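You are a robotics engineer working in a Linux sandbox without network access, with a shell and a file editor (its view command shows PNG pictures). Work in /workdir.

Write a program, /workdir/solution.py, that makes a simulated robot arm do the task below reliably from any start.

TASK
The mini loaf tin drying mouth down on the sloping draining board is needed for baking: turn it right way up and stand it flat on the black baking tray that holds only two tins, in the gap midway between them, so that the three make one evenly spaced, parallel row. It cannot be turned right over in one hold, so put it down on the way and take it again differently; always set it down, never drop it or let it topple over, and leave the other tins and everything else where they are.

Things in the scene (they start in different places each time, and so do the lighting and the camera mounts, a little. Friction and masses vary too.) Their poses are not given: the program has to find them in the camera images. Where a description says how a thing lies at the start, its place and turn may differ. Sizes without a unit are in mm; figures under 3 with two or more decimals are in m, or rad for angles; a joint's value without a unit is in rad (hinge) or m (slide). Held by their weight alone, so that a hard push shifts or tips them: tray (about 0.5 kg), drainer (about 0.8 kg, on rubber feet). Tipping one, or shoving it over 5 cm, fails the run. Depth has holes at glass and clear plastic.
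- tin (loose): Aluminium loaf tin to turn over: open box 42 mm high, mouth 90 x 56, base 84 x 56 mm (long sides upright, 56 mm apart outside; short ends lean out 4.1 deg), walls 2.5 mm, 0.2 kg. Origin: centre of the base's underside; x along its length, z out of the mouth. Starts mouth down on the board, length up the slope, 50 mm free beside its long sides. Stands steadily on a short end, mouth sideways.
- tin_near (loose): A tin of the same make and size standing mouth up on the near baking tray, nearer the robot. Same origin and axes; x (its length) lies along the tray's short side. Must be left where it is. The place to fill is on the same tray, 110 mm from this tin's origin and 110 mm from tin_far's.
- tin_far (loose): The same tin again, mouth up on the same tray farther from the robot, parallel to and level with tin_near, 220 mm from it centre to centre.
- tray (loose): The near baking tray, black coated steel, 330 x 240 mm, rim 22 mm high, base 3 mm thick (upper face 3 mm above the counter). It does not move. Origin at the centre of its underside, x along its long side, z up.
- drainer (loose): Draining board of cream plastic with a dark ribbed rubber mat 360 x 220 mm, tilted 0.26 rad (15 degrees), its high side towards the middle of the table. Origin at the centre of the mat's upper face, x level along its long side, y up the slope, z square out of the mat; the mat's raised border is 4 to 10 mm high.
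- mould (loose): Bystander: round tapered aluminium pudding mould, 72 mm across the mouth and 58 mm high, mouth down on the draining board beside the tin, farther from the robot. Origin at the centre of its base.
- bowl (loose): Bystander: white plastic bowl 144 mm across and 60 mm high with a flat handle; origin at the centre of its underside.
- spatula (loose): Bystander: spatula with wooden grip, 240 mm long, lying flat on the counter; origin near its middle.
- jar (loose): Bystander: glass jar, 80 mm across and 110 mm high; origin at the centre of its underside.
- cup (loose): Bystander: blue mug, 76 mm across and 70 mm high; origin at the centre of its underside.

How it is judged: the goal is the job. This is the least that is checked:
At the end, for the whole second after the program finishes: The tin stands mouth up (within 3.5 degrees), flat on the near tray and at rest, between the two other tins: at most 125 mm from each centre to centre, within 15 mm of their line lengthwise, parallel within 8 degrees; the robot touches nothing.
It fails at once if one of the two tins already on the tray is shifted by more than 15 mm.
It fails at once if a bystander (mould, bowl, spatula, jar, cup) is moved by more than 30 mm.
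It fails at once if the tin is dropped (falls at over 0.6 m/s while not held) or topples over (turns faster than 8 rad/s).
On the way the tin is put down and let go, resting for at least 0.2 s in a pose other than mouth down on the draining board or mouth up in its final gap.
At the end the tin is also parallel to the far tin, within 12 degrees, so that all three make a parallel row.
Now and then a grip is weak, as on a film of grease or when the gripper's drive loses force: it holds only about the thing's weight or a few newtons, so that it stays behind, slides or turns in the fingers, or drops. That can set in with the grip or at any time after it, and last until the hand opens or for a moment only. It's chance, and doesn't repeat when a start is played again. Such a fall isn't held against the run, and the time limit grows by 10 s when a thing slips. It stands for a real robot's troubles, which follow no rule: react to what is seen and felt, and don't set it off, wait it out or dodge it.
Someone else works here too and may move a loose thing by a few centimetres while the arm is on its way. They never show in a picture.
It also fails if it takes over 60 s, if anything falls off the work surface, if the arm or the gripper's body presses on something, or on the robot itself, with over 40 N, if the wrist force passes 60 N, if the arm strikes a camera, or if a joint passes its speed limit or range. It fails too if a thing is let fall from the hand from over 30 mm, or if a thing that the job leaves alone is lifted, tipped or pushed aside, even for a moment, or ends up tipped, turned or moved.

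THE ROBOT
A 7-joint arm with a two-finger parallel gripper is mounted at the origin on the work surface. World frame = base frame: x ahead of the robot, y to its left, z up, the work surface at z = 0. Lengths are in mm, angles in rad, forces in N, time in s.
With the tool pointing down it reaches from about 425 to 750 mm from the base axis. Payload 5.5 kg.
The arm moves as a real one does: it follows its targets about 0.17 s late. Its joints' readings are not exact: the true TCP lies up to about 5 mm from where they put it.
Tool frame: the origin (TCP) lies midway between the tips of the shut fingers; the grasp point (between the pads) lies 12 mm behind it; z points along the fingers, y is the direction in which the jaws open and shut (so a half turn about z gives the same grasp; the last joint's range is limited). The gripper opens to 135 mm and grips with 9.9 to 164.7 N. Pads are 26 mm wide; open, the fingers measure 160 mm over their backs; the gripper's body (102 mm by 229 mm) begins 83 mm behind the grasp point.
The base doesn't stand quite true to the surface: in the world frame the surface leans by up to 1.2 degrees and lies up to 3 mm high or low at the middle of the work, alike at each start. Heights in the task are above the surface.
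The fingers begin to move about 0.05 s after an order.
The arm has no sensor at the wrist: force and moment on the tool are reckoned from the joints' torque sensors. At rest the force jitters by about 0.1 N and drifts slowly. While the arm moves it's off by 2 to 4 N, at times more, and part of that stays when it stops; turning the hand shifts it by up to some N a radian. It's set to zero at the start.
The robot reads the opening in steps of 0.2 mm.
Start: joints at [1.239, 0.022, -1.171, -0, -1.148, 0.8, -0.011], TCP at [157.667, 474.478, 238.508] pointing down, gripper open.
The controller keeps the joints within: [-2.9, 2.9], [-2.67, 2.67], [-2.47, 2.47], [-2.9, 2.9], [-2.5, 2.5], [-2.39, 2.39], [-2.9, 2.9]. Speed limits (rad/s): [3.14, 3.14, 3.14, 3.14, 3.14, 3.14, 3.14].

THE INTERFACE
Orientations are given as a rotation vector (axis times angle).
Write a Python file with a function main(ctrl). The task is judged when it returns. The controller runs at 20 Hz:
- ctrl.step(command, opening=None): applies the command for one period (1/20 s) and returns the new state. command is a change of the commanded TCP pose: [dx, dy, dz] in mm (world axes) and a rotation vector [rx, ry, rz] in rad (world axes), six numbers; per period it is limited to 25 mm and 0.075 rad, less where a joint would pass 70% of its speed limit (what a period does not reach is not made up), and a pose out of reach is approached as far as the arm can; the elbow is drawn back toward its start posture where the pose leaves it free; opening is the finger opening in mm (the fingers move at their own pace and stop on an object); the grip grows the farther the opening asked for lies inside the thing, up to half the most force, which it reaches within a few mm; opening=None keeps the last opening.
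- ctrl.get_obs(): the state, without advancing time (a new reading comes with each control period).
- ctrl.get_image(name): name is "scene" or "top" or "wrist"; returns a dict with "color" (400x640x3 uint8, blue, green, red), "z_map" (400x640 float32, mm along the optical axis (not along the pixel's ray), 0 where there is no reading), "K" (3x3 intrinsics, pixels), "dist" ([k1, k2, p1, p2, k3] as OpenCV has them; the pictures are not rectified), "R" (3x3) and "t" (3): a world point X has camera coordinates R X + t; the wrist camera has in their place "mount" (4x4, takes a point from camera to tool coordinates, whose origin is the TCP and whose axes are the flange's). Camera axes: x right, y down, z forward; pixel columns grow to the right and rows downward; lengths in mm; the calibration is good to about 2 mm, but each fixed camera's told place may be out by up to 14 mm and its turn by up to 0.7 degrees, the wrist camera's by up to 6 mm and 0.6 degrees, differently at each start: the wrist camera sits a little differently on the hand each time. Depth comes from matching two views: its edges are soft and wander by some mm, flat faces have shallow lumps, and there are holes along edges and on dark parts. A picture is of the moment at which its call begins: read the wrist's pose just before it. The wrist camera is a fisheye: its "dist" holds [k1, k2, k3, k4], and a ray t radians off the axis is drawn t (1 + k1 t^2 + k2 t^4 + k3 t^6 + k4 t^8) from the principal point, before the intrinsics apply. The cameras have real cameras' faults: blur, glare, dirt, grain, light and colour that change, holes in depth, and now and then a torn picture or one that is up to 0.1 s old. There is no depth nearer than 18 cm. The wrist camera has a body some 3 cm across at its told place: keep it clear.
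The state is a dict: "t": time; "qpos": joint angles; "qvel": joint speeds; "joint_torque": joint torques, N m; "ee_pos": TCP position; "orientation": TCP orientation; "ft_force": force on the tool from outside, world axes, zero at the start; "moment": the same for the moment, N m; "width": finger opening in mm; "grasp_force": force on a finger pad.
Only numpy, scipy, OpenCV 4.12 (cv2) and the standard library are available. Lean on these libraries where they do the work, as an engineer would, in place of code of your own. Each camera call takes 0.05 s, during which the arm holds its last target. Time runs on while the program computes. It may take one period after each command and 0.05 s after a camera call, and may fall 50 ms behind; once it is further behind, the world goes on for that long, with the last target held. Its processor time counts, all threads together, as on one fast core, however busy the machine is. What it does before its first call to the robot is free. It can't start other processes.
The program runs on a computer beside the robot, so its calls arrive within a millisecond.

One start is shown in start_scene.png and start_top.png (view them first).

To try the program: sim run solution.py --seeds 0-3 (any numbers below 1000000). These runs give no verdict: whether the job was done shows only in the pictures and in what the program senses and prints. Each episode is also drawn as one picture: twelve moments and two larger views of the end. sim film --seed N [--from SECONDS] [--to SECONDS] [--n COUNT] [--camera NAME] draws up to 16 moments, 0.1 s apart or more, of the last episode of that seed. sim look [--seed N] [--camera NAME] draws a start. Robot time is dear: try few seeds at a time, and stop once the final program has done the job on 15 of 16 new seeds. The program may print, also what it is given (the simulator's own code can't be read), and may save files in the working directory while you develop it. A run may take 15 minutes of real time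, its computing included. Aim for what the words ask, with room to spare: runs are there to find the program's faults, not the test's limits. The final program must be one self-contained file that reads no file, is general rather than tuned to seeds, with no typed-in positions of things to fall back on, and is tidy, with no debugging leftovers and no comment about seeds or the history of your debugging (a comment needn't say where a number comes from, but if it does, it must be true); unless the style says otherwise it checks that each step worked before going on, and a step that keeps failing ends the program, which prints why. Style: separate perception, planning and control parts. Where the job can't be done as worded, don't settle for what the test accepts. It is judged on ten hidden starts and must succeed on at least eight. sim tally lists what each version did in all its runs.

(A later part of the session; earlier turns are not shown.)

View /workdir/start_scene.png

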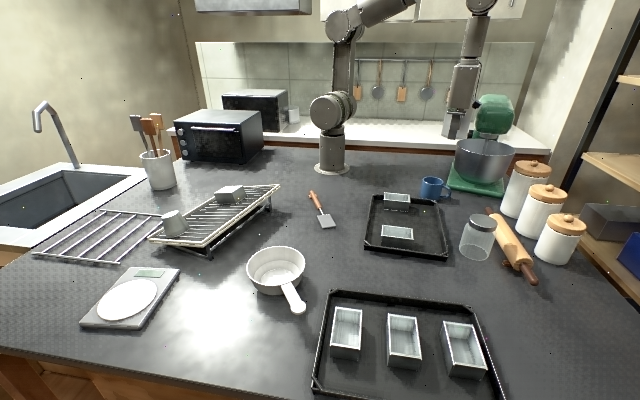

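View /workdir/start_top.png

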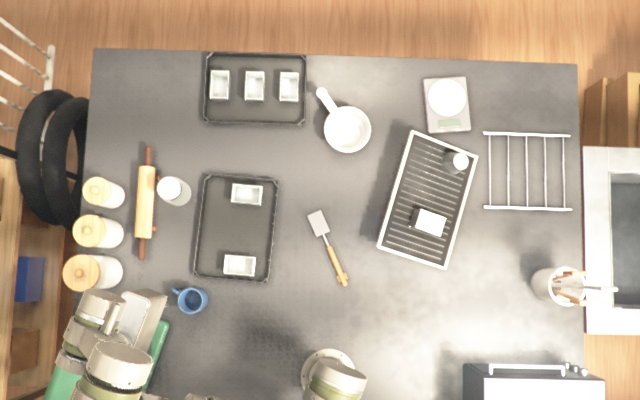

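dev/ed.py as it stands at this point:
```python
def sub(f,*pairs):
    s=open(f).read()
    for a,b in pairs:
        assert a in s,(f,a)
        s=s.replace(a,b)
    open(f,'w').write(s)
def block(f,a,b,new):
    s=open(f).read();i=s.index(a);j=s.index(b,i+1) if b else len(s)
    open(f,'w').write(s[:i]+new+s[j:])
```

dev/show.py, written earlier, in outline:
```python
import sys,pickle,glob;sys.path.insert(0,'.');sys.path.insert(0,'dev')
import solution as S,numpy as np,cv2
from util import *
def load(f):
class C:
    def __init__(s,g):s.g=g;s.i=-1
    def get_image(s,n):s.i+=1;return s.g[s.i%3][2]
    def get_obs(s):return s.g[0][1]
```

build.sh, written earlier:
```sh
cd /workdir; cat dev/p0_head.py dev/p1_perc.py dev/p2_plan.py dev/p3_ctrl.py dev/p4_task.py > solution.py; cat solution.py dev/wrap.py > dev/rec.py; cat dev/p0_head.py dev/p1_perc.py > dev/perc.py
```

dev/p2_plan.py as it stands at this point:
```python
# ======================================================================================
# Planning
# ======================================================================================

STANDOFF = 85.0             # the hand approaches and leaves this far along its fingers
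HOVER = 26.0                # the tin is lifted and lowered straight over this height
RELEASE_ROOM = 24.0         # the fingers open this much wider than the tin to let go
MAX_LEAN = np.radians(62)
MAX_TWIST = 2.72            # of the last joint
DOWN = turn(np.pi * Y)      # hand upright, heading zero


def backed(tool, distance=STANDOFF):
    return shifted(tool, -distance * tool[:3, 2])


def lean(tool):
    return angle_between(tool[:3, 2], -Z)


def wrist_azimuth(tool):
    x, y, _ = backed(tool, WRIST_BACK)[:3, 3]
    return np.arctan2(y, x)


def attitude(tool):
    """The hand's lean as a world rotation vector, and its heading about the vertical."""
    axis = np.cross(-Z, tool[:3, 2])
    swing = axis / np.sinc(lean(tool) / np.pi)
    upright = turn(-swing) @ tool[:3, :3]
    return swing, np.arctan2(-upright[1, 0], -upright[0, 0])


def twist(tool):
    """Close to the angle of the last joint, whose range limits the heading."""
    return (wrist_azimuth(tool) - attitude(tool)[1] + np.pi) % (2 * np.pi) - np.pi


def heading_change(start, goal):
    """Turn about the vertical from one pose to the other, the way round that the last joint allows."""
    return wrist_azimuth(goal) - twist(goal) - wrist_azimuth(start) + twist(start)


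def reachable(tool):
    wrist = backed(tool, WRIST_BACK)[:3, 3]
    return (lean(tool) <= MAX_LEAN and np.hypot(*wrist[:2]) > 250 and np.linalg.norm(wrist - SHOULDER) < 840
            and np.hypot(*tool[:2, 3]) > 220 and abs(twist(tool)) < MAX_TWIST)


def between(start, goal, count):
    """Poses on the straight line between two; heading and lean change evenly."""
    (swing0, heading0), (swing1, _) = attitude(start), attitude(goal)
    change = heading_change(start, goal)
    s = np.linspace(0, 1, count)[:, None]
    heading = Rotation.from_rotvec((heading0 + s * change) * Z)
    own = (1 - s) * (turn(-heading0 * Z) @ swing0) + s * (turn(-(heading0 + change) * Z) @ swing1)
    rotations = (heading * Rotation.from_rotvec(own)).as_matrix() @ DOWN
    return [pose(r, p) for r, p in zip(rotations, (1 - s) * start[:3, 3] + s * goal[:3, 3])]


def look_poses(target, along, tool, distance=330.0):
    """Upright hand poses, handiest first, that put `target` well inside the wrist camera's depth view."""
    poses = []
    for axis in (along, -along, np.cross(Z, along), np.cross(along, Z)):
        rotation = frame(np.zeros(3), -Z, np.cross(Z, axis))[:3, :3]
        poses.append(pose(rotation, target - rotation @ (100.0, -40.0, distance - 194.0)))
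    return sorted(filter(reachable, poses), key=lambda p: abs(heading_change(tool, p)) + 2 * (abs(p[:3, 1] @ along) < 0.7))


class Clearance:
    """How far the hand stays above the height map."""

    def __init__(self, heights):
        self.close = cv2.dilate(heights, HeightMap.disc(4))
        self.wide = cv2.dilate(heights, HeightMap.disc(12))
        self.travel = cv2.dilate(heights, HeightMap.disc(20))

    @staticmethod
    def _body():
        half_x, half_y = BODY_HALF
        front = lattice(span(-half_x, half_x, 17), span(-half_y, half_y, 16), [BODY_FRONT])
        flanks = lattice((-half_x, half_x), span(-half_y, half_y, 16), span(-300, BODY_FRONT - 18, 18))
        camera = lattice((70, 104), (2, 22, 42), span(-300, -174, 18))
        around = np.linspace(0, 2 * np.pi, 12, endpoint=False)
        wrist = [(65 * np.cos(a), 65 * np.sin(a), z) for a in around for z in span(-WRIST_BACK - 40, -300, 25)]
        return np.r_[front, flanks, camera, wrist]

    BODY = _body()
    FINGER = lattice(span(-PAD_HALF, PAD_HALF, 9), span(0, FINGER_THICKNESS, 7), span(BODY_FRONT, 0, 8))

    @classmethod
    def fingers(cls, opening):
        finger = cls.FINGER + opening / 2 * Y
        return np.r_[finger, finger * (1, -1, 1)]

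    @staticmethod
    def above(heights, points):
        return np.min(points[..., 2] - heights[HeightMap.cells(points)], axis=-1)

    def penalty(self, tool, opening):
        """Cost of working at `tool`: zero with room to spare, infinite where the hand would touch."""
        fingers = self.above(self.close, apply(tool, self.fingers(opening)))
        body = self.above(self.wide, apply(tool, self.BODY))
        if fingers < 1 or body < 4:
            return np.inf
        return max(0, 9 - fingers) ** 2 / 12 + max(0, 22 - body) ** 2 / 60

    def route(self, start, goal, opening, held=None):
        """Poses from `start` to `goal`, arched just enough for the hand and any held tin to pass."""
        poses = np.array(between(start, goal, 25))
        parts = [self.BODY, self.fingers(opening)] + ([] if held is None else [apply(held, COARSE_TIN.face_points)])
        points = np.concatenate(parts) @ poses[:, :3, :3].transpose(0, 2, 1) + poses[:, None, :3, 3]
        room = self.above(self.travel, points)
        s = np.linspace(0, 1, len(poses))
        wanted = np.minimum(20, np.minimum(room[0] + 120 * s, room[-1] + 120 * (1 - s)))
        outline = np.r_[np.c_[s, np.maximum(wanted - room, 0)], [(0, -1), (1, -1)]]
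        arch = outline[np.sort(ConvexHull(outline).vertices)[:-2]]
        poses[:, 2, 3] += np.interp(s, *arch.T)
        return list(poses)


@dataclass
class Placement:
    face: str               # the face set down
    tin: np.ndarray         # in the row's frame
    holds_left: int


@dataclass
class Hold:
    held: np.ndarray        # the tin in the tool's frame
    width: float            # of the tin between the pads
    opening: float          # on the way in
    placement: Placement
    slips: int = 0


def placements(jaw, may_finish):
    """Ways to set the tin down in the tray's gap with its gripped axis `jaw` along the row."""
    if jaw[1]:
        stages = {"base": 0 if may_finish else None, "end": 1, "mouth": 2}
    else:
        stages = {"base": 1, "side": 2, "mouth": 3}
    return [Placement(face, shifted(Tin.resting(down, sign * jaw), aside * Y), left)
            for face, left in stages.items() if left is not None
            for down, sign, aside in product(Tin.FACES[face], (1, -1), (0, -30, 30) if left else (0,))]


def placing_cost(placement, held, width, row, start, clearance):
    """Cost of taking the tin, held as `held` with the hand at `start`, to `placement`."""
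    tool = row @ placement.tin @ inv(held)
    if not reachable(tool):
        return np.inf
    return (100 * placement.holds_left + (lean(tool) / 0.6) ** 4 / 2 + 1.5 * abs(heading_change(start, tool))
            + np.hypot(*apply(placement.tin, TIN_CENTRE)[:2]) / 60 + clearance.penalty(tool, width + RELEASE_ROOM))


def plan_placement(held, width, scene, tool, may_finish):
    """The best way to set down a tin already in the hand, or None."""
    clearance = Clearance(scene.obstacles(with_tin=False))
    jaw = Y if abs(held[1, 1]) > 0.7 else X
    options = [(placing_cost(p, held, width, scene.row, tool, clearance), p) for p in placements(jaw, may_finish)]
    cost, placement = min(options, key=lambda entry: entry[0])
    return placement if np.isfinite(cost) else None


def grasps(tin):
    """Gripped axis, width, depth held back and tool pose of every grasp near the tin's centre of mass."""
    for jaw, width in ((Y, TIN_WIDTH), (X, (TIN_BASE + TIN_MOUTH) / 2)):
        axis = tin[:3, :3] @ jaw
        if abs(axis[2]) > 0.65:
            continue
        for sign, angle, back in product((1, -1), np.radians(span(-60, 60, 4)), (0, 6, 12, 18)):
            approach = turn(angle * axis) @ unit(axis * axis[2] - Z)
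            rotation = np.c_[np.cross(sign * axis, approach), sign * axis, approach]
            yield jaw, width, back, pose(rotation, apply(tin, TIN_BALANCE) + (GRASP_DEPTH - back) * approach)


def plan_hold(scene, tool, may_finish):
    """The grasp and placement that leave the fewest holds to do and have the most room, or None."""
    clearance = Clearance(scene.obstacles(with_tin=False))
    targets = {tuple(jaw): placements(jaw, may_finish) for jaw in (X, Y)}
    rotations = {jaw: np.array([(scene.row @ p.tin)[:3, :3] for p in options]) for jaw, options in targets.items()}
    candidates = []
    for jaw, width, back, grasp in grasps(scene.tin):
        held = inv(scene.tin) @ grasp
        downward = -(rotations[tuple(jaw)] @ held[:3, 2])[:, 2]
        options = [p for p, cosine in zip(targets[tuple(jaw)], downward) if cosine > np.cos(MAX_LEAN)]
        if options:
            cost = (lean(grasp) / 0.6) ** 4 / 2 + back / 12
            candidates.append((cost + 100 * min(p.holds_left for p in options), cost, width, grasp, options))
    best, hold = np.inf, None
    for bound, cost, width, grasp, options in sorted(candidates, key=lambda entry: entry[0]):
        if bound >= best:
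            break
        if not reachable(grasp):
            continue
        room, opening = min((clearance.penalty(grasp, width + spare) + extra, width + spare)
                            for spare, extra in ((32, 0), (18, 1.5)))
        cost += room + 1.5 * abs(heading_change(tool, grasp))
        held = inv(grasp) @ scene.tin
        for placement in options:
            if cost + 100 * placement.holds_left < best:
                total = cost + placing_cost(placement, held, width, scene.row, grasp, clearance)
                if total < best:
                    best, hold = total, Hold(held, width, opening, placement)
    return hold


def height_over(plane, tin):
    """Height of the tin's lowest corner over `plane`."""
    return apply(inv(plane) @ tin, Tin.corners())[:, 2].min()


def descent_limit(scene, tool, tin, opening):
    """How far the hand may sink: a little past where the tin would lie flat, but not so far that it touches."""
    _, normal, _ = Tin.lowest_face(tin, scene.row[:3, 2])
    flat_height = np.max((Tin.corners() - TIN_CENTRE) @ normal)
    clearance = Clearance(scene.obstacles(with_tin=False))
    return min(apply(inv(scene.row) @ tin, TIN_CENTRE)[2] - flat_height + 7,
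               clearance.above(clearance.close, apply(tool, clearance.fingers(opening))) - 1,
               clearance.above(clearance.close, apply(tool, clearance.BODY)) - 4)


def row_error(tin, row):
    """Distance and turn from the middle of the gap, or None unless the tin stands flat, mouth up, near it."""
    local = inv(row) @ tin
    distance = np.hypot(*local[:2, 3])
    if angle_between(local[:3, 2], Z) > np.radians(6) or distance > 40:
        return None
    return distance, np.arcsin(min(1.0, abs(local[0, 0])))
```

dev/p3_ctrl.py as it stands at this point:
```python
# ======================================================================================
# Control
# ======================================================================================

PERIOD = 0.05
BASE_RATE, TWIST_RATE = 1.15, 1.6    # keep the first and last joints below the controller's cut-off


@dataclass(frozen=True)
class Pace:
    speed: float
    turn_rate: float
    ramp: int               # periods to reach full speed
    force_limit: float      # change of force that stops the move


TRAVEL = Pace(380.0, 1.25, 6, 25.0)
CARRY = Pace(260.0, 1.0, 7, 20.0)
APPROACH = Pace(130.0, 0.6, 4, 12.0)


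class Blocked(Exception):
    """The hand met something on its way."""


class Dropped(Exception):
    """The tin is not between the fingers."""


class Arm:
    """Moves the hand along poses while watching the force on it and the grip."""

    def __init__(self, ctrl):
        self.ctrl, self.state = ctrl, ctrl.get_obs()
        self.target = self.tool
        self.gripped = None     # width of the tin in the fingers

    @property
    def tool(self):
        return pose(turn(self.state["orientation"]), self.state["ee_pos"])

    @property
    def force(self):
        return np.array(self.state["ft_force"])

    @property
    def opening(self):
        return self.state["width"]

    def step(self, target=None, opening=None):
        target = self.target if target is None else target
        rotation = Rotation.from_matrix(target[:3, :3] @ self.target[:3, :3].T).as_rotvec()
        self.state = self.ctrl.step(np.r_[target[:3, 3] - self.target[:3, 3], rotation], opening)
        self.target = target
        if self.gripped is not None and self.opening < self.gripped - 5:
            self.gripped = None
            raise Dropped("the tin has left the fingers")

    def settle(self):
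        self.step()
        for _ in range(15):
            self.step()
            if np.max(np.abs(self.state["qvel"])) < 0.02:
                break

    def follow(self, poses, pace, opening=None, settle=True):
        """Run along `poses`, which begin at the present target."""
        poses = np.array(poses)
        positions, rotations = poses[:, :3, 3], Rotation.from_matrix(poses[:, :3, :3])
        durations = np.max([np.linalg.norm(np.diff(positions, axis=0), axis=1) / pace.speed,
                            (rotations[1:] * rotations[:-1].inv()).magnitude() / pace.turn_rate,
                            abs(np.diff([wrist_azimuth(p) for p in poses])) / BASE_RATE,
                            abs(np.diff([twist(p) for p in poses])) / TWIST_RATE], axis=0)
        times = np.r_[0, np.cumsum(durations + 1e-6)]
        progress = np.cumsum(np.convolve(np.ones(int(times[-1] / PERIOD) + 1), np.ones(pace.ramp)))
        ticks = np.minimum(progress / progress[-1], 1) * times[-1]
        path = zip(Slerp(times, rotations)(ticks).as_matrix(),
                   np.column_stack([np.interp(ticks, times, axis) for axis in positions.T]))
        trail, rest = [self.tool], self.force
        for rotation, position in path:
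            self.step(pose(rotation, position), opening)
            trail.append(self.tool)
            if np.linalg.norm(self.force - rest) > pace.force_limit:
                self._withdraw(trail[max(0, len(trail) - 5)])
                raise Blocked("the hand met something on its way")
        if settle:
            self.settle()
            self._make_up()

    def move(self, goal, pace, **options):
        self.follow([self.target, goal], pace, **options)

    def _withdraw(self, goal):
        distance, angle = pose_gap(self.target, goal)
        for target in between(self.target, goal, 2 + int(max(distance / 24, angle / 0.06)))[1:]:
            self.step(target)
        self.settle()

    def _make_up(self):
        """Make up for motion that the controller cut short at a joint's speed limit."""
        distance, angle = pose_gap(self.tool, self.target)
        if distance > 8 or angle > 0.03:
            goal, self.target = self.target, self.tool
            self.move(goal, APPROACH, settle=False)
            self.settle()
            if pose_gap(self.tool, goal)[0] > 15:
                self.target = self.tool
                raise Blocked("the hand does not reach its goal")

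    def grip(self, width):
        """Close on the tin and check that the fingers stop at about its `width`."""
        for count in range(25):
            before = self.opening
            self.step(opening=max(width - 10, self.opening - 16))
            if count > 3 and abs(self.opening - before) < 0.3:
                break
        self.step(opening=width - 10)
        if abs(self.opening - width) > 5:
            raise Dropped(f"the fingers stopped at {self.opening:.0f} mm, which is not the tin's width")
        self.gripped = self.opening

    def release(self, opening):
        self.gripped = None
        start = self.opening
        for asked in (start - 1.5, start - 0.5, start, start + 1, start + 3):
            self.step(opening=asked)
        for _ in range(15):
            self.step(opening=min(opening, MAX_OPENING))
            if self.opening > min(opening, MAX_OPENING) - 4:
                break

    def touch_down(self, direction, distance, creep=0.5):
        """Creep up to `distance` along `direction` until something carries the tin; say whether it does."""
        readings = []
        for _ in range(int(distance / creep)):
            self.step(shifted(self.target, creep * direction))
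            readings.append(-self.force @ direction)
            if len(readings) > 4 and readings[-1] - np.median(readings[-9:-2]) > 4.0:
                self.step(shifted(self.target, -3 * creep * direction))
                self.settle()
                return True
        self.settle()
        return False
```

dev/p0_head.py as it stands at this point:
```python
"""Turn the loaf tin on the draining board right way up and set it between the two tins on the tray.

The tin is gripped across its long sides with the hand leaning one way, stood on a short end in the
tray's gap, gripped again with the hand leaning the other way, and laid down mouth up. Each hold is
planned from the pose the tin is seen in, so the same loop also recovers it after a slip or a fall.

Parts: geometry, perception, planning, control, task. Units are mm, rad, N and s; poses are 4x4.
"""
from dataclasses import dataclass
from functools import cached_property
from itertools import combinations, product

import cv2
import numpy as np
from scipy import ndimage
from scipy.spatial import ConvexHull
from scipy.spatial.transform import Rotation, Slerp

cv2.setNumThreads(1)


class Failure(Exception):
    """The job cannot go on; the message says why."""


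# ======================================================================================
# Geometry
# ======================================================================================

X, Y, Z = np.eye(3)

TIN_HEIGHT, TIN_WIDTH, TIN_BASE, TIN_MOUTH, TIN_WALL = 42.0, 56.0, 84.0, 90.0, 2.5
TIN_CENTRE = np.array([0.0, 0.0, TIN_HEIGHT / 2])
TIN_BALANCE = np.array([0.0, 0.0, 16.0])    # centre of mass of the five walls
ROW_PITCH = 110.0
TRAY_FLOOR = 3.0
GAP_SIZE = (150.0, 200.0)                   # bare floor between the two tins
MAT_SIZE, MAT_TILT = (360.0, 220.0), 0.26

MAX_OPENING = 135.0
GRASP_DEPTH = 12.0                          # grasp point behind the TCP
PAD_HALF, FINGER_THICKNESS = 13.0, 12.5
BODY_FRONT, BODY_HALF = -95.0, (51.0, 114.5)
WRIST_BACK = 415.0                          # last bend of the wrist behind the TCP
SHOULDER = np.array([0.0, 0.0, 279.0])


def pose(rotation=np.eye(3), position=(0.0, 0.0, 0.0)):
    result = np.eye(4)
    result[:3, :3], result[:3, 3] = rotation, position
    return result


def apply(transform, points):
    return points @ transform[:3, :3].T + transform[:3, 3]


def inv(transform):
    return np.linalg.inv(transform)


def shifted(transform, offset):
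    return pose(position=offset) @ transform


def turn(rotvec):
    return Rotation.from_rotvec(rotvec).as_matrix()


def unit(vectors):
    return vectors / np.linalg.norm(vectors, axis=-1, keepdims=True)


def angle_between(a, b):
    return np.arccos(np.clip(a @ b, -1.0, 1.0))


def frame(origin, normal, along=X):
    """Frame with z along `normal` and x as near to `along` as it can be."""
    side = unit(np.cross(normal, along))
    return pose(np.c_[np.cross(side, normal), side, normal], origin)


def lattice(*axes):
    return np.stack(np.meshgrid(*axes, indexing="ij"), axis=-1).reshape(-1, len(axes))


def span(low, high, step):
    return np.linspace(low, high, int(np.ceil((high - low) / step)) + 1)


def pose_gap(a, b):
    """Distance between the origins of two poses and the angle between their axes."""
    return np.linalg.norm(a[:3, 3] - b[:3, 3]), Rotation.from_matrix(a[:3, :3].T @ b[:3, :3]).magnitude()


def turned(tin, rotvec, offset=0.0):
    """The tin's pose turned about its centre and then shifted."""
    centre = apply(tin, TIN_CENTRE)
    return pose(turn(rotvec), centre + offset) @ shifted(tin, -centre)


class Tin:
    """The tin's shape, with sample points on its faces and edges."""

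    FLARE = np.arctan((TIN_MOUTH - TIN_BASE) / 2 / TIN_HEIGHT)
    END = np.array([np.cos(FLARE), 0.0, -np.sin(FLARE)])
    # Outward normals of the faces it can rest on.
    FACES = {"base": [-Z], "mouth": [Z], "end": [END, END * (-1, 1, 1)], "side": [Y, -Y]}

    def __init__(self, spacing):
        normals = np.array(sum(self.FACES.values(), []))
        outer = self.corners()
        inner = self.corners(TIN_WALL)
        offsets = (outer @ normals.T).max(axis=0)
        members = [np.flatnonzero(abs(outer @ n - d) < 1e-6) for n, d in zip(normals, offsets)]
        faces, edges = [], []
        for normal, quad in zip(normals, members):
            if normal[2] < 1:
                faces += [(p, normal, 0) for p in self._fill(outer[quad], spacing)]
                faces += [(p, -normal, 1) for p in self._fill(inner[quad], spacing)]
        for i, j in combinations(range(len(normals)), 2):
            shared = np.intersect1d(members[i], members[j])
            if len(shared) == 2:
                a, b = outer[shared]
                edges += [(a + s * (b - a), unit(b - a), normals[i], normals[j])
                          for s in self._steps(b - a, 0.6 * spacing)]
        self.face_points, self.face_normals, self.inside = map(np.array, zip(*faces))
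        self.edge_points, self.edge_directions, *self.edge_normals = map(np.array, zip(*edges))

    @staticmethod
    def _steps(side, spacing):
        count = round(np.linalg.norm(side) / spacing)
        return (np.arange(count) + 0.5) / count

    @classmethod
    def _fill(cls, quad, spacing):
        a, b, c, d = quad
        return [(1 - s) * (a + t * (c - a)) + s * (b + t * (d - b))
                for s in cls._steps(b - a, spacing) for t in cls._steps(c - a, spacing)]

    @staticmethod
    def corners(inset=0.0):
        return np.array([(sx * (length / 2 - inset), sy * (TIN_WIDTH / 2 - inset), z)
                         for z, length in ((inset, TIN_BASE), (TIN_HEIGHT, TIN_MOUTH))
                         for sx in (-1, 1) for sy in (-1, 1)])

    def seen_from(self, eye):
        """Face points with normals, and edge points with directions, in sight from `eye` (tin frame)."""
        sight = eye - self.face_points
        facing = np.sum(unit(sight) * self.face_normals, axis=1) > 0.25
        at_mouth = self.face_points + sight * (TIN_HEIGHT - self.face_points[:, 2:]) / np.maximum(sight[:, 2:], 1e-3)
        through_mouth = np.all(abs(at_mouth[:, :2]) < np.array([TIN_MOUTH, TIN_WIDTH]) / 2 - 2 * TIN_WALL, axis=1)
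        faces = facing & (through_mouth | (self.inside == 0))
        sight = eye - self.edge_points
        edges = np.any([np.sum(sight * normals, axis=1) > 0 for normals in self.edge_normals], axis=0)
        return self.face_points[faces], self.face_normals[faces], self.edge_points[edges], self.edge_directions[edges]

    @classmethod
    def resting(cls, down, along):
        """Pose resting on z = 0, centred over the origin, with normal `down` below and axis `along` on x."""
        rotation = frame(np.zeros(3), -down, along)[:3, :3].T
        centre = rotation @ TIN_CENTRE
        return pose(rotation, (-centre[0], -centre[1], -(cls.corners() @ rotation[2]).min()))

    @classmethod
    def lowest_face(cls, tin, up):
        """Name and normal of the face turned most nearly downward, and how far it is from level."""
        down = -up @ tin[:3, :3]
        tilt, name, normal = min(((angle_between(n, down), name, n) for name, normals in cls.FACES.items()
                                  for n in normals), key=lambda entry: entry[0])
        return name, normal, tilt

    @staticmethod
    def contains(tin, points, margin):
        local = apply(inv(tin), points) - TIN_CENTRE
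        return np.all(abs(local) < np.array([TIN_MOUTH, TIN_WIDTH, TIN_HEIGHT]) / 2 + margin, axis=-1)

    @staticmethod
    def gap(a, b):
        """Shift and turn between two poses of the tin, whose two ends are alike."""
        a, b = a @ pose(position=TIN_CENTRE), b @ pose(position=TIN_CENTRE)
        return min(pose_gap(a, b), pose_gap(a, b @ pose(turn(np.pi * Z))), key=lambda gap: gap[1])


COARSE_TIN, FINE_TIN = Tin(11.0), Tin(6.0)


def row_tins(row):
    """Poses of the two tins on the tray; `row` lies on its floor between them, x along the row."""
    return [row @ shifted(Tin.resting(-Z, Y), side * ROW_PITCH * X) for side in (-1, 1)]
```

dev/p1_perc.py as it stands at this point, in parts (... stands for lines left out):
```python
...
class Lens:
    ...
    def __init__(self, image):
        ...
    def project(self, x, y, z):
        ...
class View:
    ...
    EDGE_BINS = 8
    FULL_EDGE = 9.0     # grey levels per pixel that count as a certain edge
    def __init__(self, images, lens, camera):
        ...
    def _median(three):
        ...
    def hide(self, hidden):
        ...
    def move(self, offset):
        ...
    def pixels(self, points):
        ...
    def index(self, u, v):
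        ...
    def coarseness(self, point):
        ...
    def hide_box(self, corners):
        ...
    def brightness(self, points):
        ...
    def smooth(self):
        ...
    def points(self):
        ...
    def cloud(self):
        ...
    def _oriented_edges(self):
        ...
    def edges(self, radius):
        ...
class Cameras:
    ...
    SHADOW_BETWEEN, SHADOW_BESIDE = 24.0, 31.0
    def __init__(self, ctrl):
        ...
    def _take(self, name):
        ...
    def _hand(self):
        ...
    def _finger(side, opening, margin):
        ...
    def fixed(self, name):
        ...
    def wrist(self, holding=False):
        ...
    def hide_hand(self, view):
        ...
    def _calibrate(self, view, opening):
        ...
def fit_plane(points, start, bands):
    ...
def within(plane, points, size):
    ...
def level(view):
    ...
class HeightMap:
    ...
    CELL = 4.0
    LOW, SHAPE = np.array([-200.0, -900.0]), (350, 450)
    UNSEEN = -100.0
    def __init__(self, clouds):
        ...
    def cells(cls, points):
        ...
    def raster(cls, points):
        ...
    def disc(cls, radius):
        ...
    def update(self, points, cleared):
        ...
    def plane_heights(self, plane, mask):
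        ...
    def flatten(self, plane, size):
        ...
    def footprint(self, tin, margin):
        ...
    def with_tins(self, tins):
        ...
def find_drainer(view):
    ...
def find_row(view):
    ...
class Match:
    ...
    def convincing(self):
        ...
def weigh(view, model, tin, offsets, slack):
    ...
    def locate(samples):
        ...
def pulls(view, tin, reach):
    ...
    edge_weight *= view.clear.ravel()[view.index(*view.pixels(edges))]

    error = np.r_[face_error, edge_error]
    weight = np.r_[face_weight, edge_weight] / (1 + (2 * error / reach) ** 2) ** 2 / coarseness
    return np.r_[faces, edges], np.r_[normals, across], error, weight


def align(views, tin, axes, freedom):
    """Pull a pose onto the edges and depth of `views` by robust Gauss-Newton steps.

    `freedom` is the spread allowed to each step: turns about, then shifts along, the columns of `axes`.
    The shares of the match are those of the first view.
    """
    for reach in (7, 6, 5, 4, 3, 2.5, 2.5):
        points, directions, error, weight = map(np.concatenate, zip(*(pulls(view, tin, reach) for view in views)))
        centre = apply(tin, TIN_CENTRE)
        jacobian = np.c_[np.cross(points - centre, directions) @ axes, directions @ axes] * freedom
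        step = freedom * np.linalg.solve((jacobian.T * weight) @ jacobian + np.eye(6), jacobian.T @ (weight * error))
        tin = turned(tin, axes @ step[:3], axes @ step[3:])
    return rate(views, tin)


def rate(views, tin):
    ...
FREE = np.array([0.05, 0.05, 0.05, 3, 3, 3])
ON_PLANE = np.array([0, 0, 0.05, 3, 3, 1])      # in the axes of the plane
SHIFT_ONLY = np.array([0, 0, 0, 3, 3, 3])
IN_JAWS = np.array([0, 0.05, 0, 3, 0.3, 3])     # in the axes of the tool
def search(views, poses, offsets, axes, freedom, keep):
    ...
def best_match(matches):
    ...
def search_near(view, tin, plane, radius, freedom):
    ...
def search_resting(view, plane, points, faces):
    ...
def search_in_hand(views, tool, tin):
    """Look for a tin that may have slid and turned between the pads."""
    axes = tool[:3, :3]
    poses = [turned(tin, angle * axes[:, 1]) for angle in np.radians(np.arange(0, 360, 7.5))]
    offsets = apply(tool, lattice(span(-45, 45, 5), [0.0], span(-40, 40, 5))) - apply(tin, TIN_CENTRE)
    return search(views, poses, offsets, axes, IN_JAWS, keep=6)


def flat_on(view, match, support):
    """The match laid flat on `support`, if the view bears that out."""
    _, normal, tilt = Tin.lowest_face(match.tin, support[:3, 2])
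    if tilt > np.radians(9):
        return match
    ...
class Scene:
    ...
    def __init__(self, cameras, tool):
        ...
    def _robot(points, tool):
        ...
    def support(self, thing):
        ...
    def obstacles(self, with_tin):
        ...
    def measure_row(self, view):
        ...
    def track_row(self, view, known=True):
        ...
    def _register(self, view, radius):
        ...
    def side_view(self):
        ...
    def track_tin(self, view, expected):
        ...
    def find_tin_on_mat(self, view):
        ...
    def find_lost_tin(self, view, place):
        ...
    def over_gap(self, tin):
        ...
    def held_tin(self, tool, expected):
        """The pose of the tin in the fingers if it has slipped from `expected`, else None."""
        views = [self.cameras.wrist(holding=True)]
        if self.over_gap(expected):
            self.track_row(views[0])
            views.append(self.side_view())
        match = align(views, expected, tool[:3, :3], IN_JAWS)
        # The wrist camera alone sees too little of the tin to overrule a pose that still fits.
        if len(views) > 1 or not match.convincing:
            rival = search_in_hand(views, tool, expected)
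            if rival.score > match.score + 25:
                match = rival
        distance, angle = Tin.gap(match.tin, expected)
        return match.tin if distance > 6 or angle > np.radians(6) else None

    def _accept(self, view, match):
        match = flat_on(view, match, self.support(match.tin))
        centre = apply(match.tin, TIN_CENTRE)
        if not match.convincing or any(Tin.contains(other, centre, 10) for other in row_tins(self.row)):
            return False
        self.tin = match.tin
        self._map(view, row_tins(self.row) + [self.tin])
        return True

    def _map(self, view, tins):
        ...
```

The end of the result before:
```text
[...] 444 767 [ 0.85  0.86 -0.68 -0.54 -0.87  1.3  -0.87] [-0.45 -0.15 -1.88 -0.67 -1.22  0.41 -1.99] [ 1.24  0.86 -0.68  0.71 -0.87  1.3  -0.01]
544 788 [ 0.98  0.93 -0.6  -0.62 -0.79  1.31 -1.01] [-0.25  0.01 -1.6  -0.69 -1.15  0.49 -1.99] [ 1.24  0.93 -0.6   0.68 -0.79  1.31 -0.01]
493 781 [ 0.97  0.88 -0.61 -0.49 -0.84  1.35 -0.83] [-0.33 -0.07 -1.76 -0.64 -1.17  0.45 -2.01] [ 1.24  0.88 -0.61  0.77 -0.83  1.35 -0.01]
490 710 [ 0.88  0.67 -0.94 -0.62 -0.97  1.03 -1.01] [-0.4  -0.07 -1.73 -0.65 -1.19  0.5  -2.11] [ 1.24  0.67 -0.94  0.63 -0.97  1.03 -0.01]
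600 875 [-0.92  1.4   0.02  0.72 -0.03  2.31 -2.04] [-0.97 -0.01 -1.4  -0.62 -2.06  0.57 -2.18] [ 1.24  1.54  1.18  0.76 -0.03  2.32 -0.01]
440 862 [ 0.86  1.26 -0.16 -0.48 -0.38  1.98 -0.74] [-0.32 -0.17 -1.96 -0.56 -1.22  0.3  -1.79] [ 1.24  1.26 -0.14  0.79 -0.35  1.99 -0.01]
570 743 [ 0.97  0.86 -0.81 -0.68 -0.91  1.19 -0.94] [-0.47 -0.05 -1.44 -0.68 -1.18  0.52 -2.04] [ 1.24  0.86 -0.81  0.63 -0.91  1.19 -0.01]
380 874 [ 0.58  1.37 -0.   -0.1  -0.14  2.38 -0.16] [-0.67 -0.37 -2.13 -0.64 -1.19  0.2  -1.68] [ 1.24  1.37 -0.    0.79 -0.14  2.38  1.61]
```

```bash
cd /workdir; python3 - <<'E'
import sys;sys.path.insert(0,'dev')
from ed import *
L='dev/p2_plan.py'
block(L,'def reachable','def between','''def stretch(tool):
    return np.linalg.norm(backed(tool, WRIST_BACK)[:3, 3] - SHOULDER)


def strain(tool):
    """Cost of the arm's posture at `tool`: zero in easy reach, infinite out of reach."""
    distance = stretch(tool)
    if (not 310 < distance < ARM_LENGTH - 35 or lean(tool) > MAX_LEAN or abs(twist(tool)) > MAX_TWIST
            or min(np.hypot(*p[:2, 3]) for p in (tool, backed(tool, WRIST_BACK))) < 220):
        return np.inf
    return (max(0, distance - 750, 420 - distance) / 45) ** 2


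def working_strain(tool):
    return max(strain(tool), strain(backed(tool)))


def lean_cost(angle):
    return (angle / 0.6) ** 4 / 2


''')
sub(L,('sorted(filter(reachable, poses), key=lambda p: abs(heading_change(tool, p)) + 2 * (abs(p[:3, 1] @ along) < 0.7))',
'''sorted((p for p in poses if np.isfinite(strain(p))),
                  key=lambda p: abs(heading_change(tool, p)) + 2 * (abs(p[:3, 1] @ along) < 0.7))'''))
block(L,'@dataclass\nclass Placement','@dataclass\nclass Hold','''@dataclass
class Placement:
    face: str               # the face set down
    tin: np.ndarray         # in the row's frame
    cost: float             # mostly the holds that are then left to do


''')
block(L,'def placements(','def grasps(','''def placements(row, jaw, may_finish):
    """Ways to set the tin down in the tray's gap with its gripped axis `jaw` level."""
    holds_left = {"end": 1, "mouth": 2} if jaw[1] else {"base": 1, "side": 2, "mouth": 3}
    options = []
    if jaw[1] and may_finish:
        options += [Placement("base", Tin.resting(-Z, sign * jaw), 0.0) for sign in (1, -1)]
    for aside, yaw in product((0, -30, 30), np.radians((0, -18, 18, -36, 36))):
        spot = pose(turn(yaw * Z), aside * Y)
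        # The next hold comes from the other side, so the arm should reach the spot leaning either way.
        next_grasps = [row @ spot @ pose(turn(angle * X), 30 * Z) for angle in (-0.78, 0.78)]
        reach = max(stretch(backed(grasp @ pose(DOWN))) for grasp in next_grasps)
        cost = abs(aside) / 60 + abs(yaw) + (max(0, reach - 750) / 45) ** 2
        options += [Placement(face, spot @ Tin.resting(down, sign * jaw), 100 * left + cost)
                    for face, left in holds_left.items() for down, sign in product(Tin.FACES[face], (1, -1))]
    return options


def best_placement(options, tins, held, width, start, clearance, limit):
    """Cost and placement of the cheapest of `options` (at poses `tins`) that costs less than `limit`.

    The tin is held as `held`, with the hand at `start`.
    """
    tools = tins @ inv(held)
    leans = np.arccos(np.clip(-tools[:, 2, 2], -1, 1))
    bounds = np.where(leans < MAX_LEAN, lean_cost(leans) + [p.cost for p in options], np.inf)
    best = None
    for i in np.argsort(bounds):
        if bounds[i] >= limit:
            break
        cost = bounds[i] + TURN_COST * abs(heading_change(start, tools[i]))
        if cost < limit:
            cost += working_strain(tools[i]) + clearance.penalty(tools[i], width + RELEASE_ROOM)
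        if cost < limit:
            limit, best = cost, options[i]
    return limit, best


def plan_placement(held, width, scene, tool, may_finish):
    """The best way to set down a tin already in the hand, or None."""
    options = placements(scene.row, Y if abs(held[1, 1]) > 0.7 else X, may_finish)
    tins = scene.row @ np.array([p.tin for p in options])
    return best_placement(options, tins, held, width, tool, Clearance(scene.obstacles(with_tin=False)), np.inf)[1]


''')
block(L,'def grasps(','def height_over','''def grasps(tin, jaw):
    """Cost and tool pose of the grasps along the tin's axis `jaw`, at or a little short of its centre of mass."""
    axis = tin[:3, :3] @ jaw
    if abs(axis[2]) > 0.65:
        return
    for sign, angle, short in product((1, -1), np.radians(span(-60, 60, 4)), (0, 6, 12, 18)):
        approach = turn(angle * axis) @ unit(axis * axis[2] - Z)
        rotation = np.c_[np.cross(sign * axis, approach), sign * axis, approach]
        grasp = pose(rotation, apply(tin, TIN_BALANCE) + (GRASP_DEPTH - short) * approach)
        yield lean_cost(lean(grasp)) + short / 12, grasp


def plan_hold(scene, tool, may_finish):
    """The grasp and placement that leave the fewest holds to do and have the most room, or None."""
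    clearance = Clearance(scene.obstacles(with_tin=False))
    best, hold = np.inf, None
    for jaw, width in ((Y, TIN_WIDTH), (X, (TIN_BASE + TIN_MOUTH) / 2)):
        options = placements(scene.row, jaw, may_finish)
        tins, costs = scene.row @ np.array([p.tin for p in options]), np.array([p.cost for p in options])
        candidates = []
        for cost, grasp in grasps(scene.tin, jaw):
            leans = np.arccos(np.clip(-tins[:, 2, :3] @ (grasp[:3, 2] @ scene.tin[:3, :3]), -1, 1))
            candidates.append((cost + np.min(costs + lean_cost(leans), where=leans < MAX_LEAN, initial=np.inf), cost, grasp))
        for bound, cost, grasp in sorted(candidates, key=lambda entry: entry[0]):
            if bound >= best:
                break
            room, opening = min((clearance.penalty(grasp, width + spare) + extra, width + spare)
                                for spare, extra in ((32, 0), (18, 1.5)))
            cost += room + working_strain(grasp) + TURN_COST * abs(heading_change(tool, grasp))
            if cost < best:
                held = inv(grasp) @ scene.tin
                rest, placement = best_placement(options, tins, held, width, grasp, clearance, best - cost)
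                if placement is not None:
                    best, hold = cost + rest, Hold(held, width, opening, placement)
    return hold


''')
sub(L,('DOWN = turn','TURN_COST = 1.5             # per radian of heading\nDOWN = turn'))
sub('dev/p0_head.py',('SHOULDER = ','ARM_LENGTH = 875.0                          # from the shoulder to that bend, stretched out\nSHOULDER = '))
C='dev/p3_ctrl.py'
sub(C,('''                            abs(np.diff([wrist_azimuth(p) for p in poses])) / BASE_RATE,
                            abs(np.diff([twist(p) for p in poses])) / TWIST_RATE], axis=0)''',
'''                            *(abs(np.diff([self._posture(p) for p in poses], axis=0)) / POSTURE_RATES).T], axis=0)'''),
("BASE_RATE, TWIST_RATE = 1.15, 1.6    # keep the first and last joints below the controller's cut-off\n",
"POSTURE_RATES = (1.15, 0.65, 1.6)   # of base, elbow and last joint, to stay under the controller's cut-off\nNEAR_CUT_OFF = 2.0                  # joint speed at which the controller may have cut a command short\n"),
('''    def follow(self''','''    @staticmethod
    def _posture(tool):
        return wrist_azimuth(tool), np.arccos(min(stretch(tool) / ARM_LENGTH, 0.99)), twist(tool)

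    def follow(self'''),
('''        self.target = target
        if self.gripped''','''        self.target = target
        self.hurried |= np.max(np.abs(self.state["qvel"])) > NEAR_CUT_OFF
        if self.gripped'''),
('''        self.gripped = None     #''','''        self.hurried = False
        self.gripped = None     #'''))
block(C,'    def _make_up','    def grip(','''    def _make_up(self):
        """Make up for motion that the controller cut short."""
        distance, angle = pose_gap(self.tool, self.target)
        if self.hurried or distance > 7 or angle > 0.02:
            for _ in range(6):
                self.step()
            goal, self.target, self.hurried = self.target, self.tool, False
            self.move(goal, APPROACH, settle=False)
            self.settle()
            if pose_gap(self.tool, goal)[0] > 15:
                self.target = self.tool
                raise Blocked("the hand does not reach its goal")

''')
P='dev/p1_perc.py'
sub(P,('def align(views, tin, axes, freedom):','def align(views, tin, axes, freedom, reaches=(7, 6, 5, 4, 3, 2.5, 2.5)):'),('for reach in (7, 6, 5, 4, 3, 2.5, 2.5):','for reach in reaches:'))
block(P,'        match = align(views, expected, tool','    def _accept','''        axes = tool[:3, :3]
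        unmoved = best_match([rate(views, expected), align(views, expected, axes, IN_JAWS, reaches=(2.5, 2.0))])
        match = align(views, expected, axes, IN_JAWS)
        # The wrist camera alone sees too little of the tin to overrule a pose that still fits.
        if len(views) > 1 or not unmoved.convincing:
            match = best_match([match, search_in_hand(views, tool, expected)])
        distance, angle = Tin.gap(match.tin, expected)
        slipped = match.score > unmoved.score + 15 * len(views) and (distance > 6 or angle > np.radians(6))
        return match.tin if slipped else None

''')
E
sh dev/build.sh
cat > dev/t6.py <<'E'
from show import *
import time
P=lambda o:S.pose(S.turn(o['orientation']),o['ee_pos'])
class CC:
    def __init__(s,G):s.e=[e for g in G for e in g];s.i=0
    def get_image(s,n):s.i+=1;assert s.e[s.i-1][0]==n;return s.e[s.i-1][2]
    def get_obs(s):return s.e[min(s.i,len(s.e)-1)][1]
def scene(f):
    G,st=load(f);c=CC(G);cam=S.Cameras(c);sc=S.Scene(cam,P(c.get_obs()))
    sc.measure_row(cam.wrist());tool=P(c.get_obs());sc.find_tin_on_mat(cam.wrist());return sc,tool,c
def chain(sc,tool,may=False,n=4):
    for k in range(n):
        t=time.time();h=S.plan_hold(sc,tool,may or k>0)
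        if h is None:print('   NONE');return
        t=time.time()-t;g=sc.tin@S.inv(h.held);p=sc.row@h.placement.tin@S.inv(h.held);cl=S.Clearance(sc.obstacles(False))
        print('  %.2fs'%t,h.placement.face,h.opening,'cost %.1f'%h.placement.cost,'lean',np.degrees([S.lean(g),S.lean(p)]).round(),'stretch',np.round([S.stretch(S.backed(g)),S.stretch(p),S.stretch(S.backed(p))]),'twist',np.array([S.twist(g),S.twist(p)]),'turn',np.array([S.heading_change(tool,g),S.heading_change(g,p)]),'clr',np.round([[cl.above(cl.close,S.apply(x,cl.fingers(h.opening))),cl.above(cl.wide,S.apply(x,cl.BODY))] for x in(g,p)]).ravel())
        sc.map.update(np.zeros((0,3)),[(sc.tin,sc.support(sc.tin))])
        sc.tin=sc.row@h.placement.tin;tool=S.backed(p)
        if h.placement.cost==0:return
if __name__=='__main__':
  for f in sorted(glob.glob('old/r_*pkl')+glob.glob('data/r_*pkl')):
    sc,tool,c=scene(f);print(f,sc.row[:3,3],np.degrees(np.arctan(sc.row[1,0]/sc.row[0,0])).round(),sc.cameras.mount[:3,3]-np.array(c.e[6][2]['mount'])[:3,3]);chain(sc,tool)
E
OMP_NUM_THREADS=1 python3 dev/t6.py
```

```text
data/r_1799224318_6042.pkl [470.14 290.64  10.19] 3.0 [ 1.73 -3.11  0.  ]
  0.34s end 88.0 cost 100.8 lean [40. 39.] stretch [541. 496. 519.] twist [-1.33 -1.62] turn [-0.   0.1] clr [ 9. 31. 30. 60.]
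  0.27s base 88.0 cost 0.0 lean [44. 42.] stretch [771. 490. 506.] twist [-0.76 -1.58] turn [ 0.01 -0.01] clr [34. 37.  7. 36.]
data/r_1799224319_28615.pkl [537.06 283.59   5.21] 13.0 [ 2.1  -0.05  0.  ]
  0.25s end 88.0 cost 100.7 lean [40. 40.] stretch [566. 614. 641.] twist [-1.48 -1.8 ] turn [0.17 0.23] clr [10. 30. 30. 57.]
  0.18s base 88.0 cost 0.0 lean [44. 42.] stretch [767. 605. 629.] twist [-0.97 -1.76] turn [ 0.01 -0.01] clr [34. 44.  7. 53.]
data/r_1799224348_35222.pkl [535.9  181.37   2.23] -35.0 [-2.72 -2.58  0.  ]
  0.17s end 88.0 cost 100.7 lean [40. 39.] stretch [464. 558. 583.] twist [-1.51 -1.74] turn [-0.15 -0.07] clr [ 9. 28. 30. 27.]
  0.21s base 88.0 cost 0.0 lean [48. 37.] stretch [772. 402. 397.] twist [-0.86 -1.03] turn [ 0.01 -0.64] clr [33. 25.  8. 36.]
data/r_1799224385_97629.pkl [502.83 196.88   6.28] -2.0 [2.77 0.98 0.  ]
  0.16s end 88.0 cost 100.1 lean [40. 39.] stretch [477. 512. 536.] twist [-1.48 -1.66] turn [0.06 0.01] clr [ 7. 25. 25. 54.]
  0.17s base 88.0 cost 0.0 lean [44. 42.] stretch [761. 510. 531.] twist [-0.8  -1.69] turn [ 0.02 -0.02] clr [34. 66.  7. 32.]
old/r_1799223589_29221.pkl [484.14 265.84   7.46] -22.0 [ 4.37 -2.96  0.  ]
  0.17s end 88.0 cost 100.6 lean [40. 40.] stretch [514. 555. 583.] twist [1.3  1.35] turn [-0.01  0.14] clr [ 8. 31. 30. 37.]
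  0.27s base 88.0 cost 0.0 lean [48. 38.] stretch [748. 397. 396.] twist [2.27 2.04] turn [ 0.   -0.63] clr [33. 26.  8. 49.]
old/r_1799223798_27764.pkl [547.87 153.53   8.27] 11.0 [ 1.21 -1.54  0.  ]
  0.32s end 88.0 cost 100.0 lean [40. 39.] stretch [528. 615. 649.] twist [-1.4  -1.93] turn [-0.08  0.39] clr [10. 29. 30. 60.]
  0.19s base 88.0 cost 0.0 lean [44. 42.] stretch [704. 616. 648.] twist [-1.05 -1.95] turn [ 0.01 -0.01] clr [34. 65.  7. 34.]
old/r_1799223803_60797.pkl [491.19 295.43   4.58] -12.0 [3.83 3.11 0.  ]
  0.43s end 88.0 cost 101.1 lean [40. 39.] stretch [601. 522. 544.] twist [-1.   -1.66] turn [-0.01  0.53] clr [ 7. 27. 25. 52.]
  0.22s base 88.0 cost 0.0 lean [44. 42.] stretch [769. 441. 443.] twist [-0.81 -1.3 ] turn [ 0.01 -0.32] clr [34. 33.  7. 31.]
old/r_1799223850_41384.pkl [526.9  183.92   0.01] 9.0 [ 0.56 -1.21  0.  ]
  0.34s end 88.0 cost 100.0 lean [40. 39.] stretch [628. 585. 616.] twist [-1.34 -1.86] turn [0.05 0.53] clr [ 9. 29. 30. 60.]
  0.27s base 88.0 cost 0.0 lean [44. 42.] stretch [718. 585. 614.] twist [-0.98 -1.88] turn [ 0.01 -0.01] clr [34. 66.  7. 33.]
old/r_1799223885_17371.pkl [559.41 214.48   4.04] 5.0 [ 5.57 -2.34  0.  ]
  0.21s end 88.0 cost 100.7 lean [40. 39.] stretch [625. 600. 626.] twist [-1.61 -1.77] turn [-0.13  0.13] clr [ 7. 26. 25. 55.]
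  0.18s base 88.0 cost 0.0 lean [44. 42.] stretch [765. 593. 616.] twist [-0.95 -1.75] turn [ 0.01 -0.01] clr [34. 44.  7. 41.]
```

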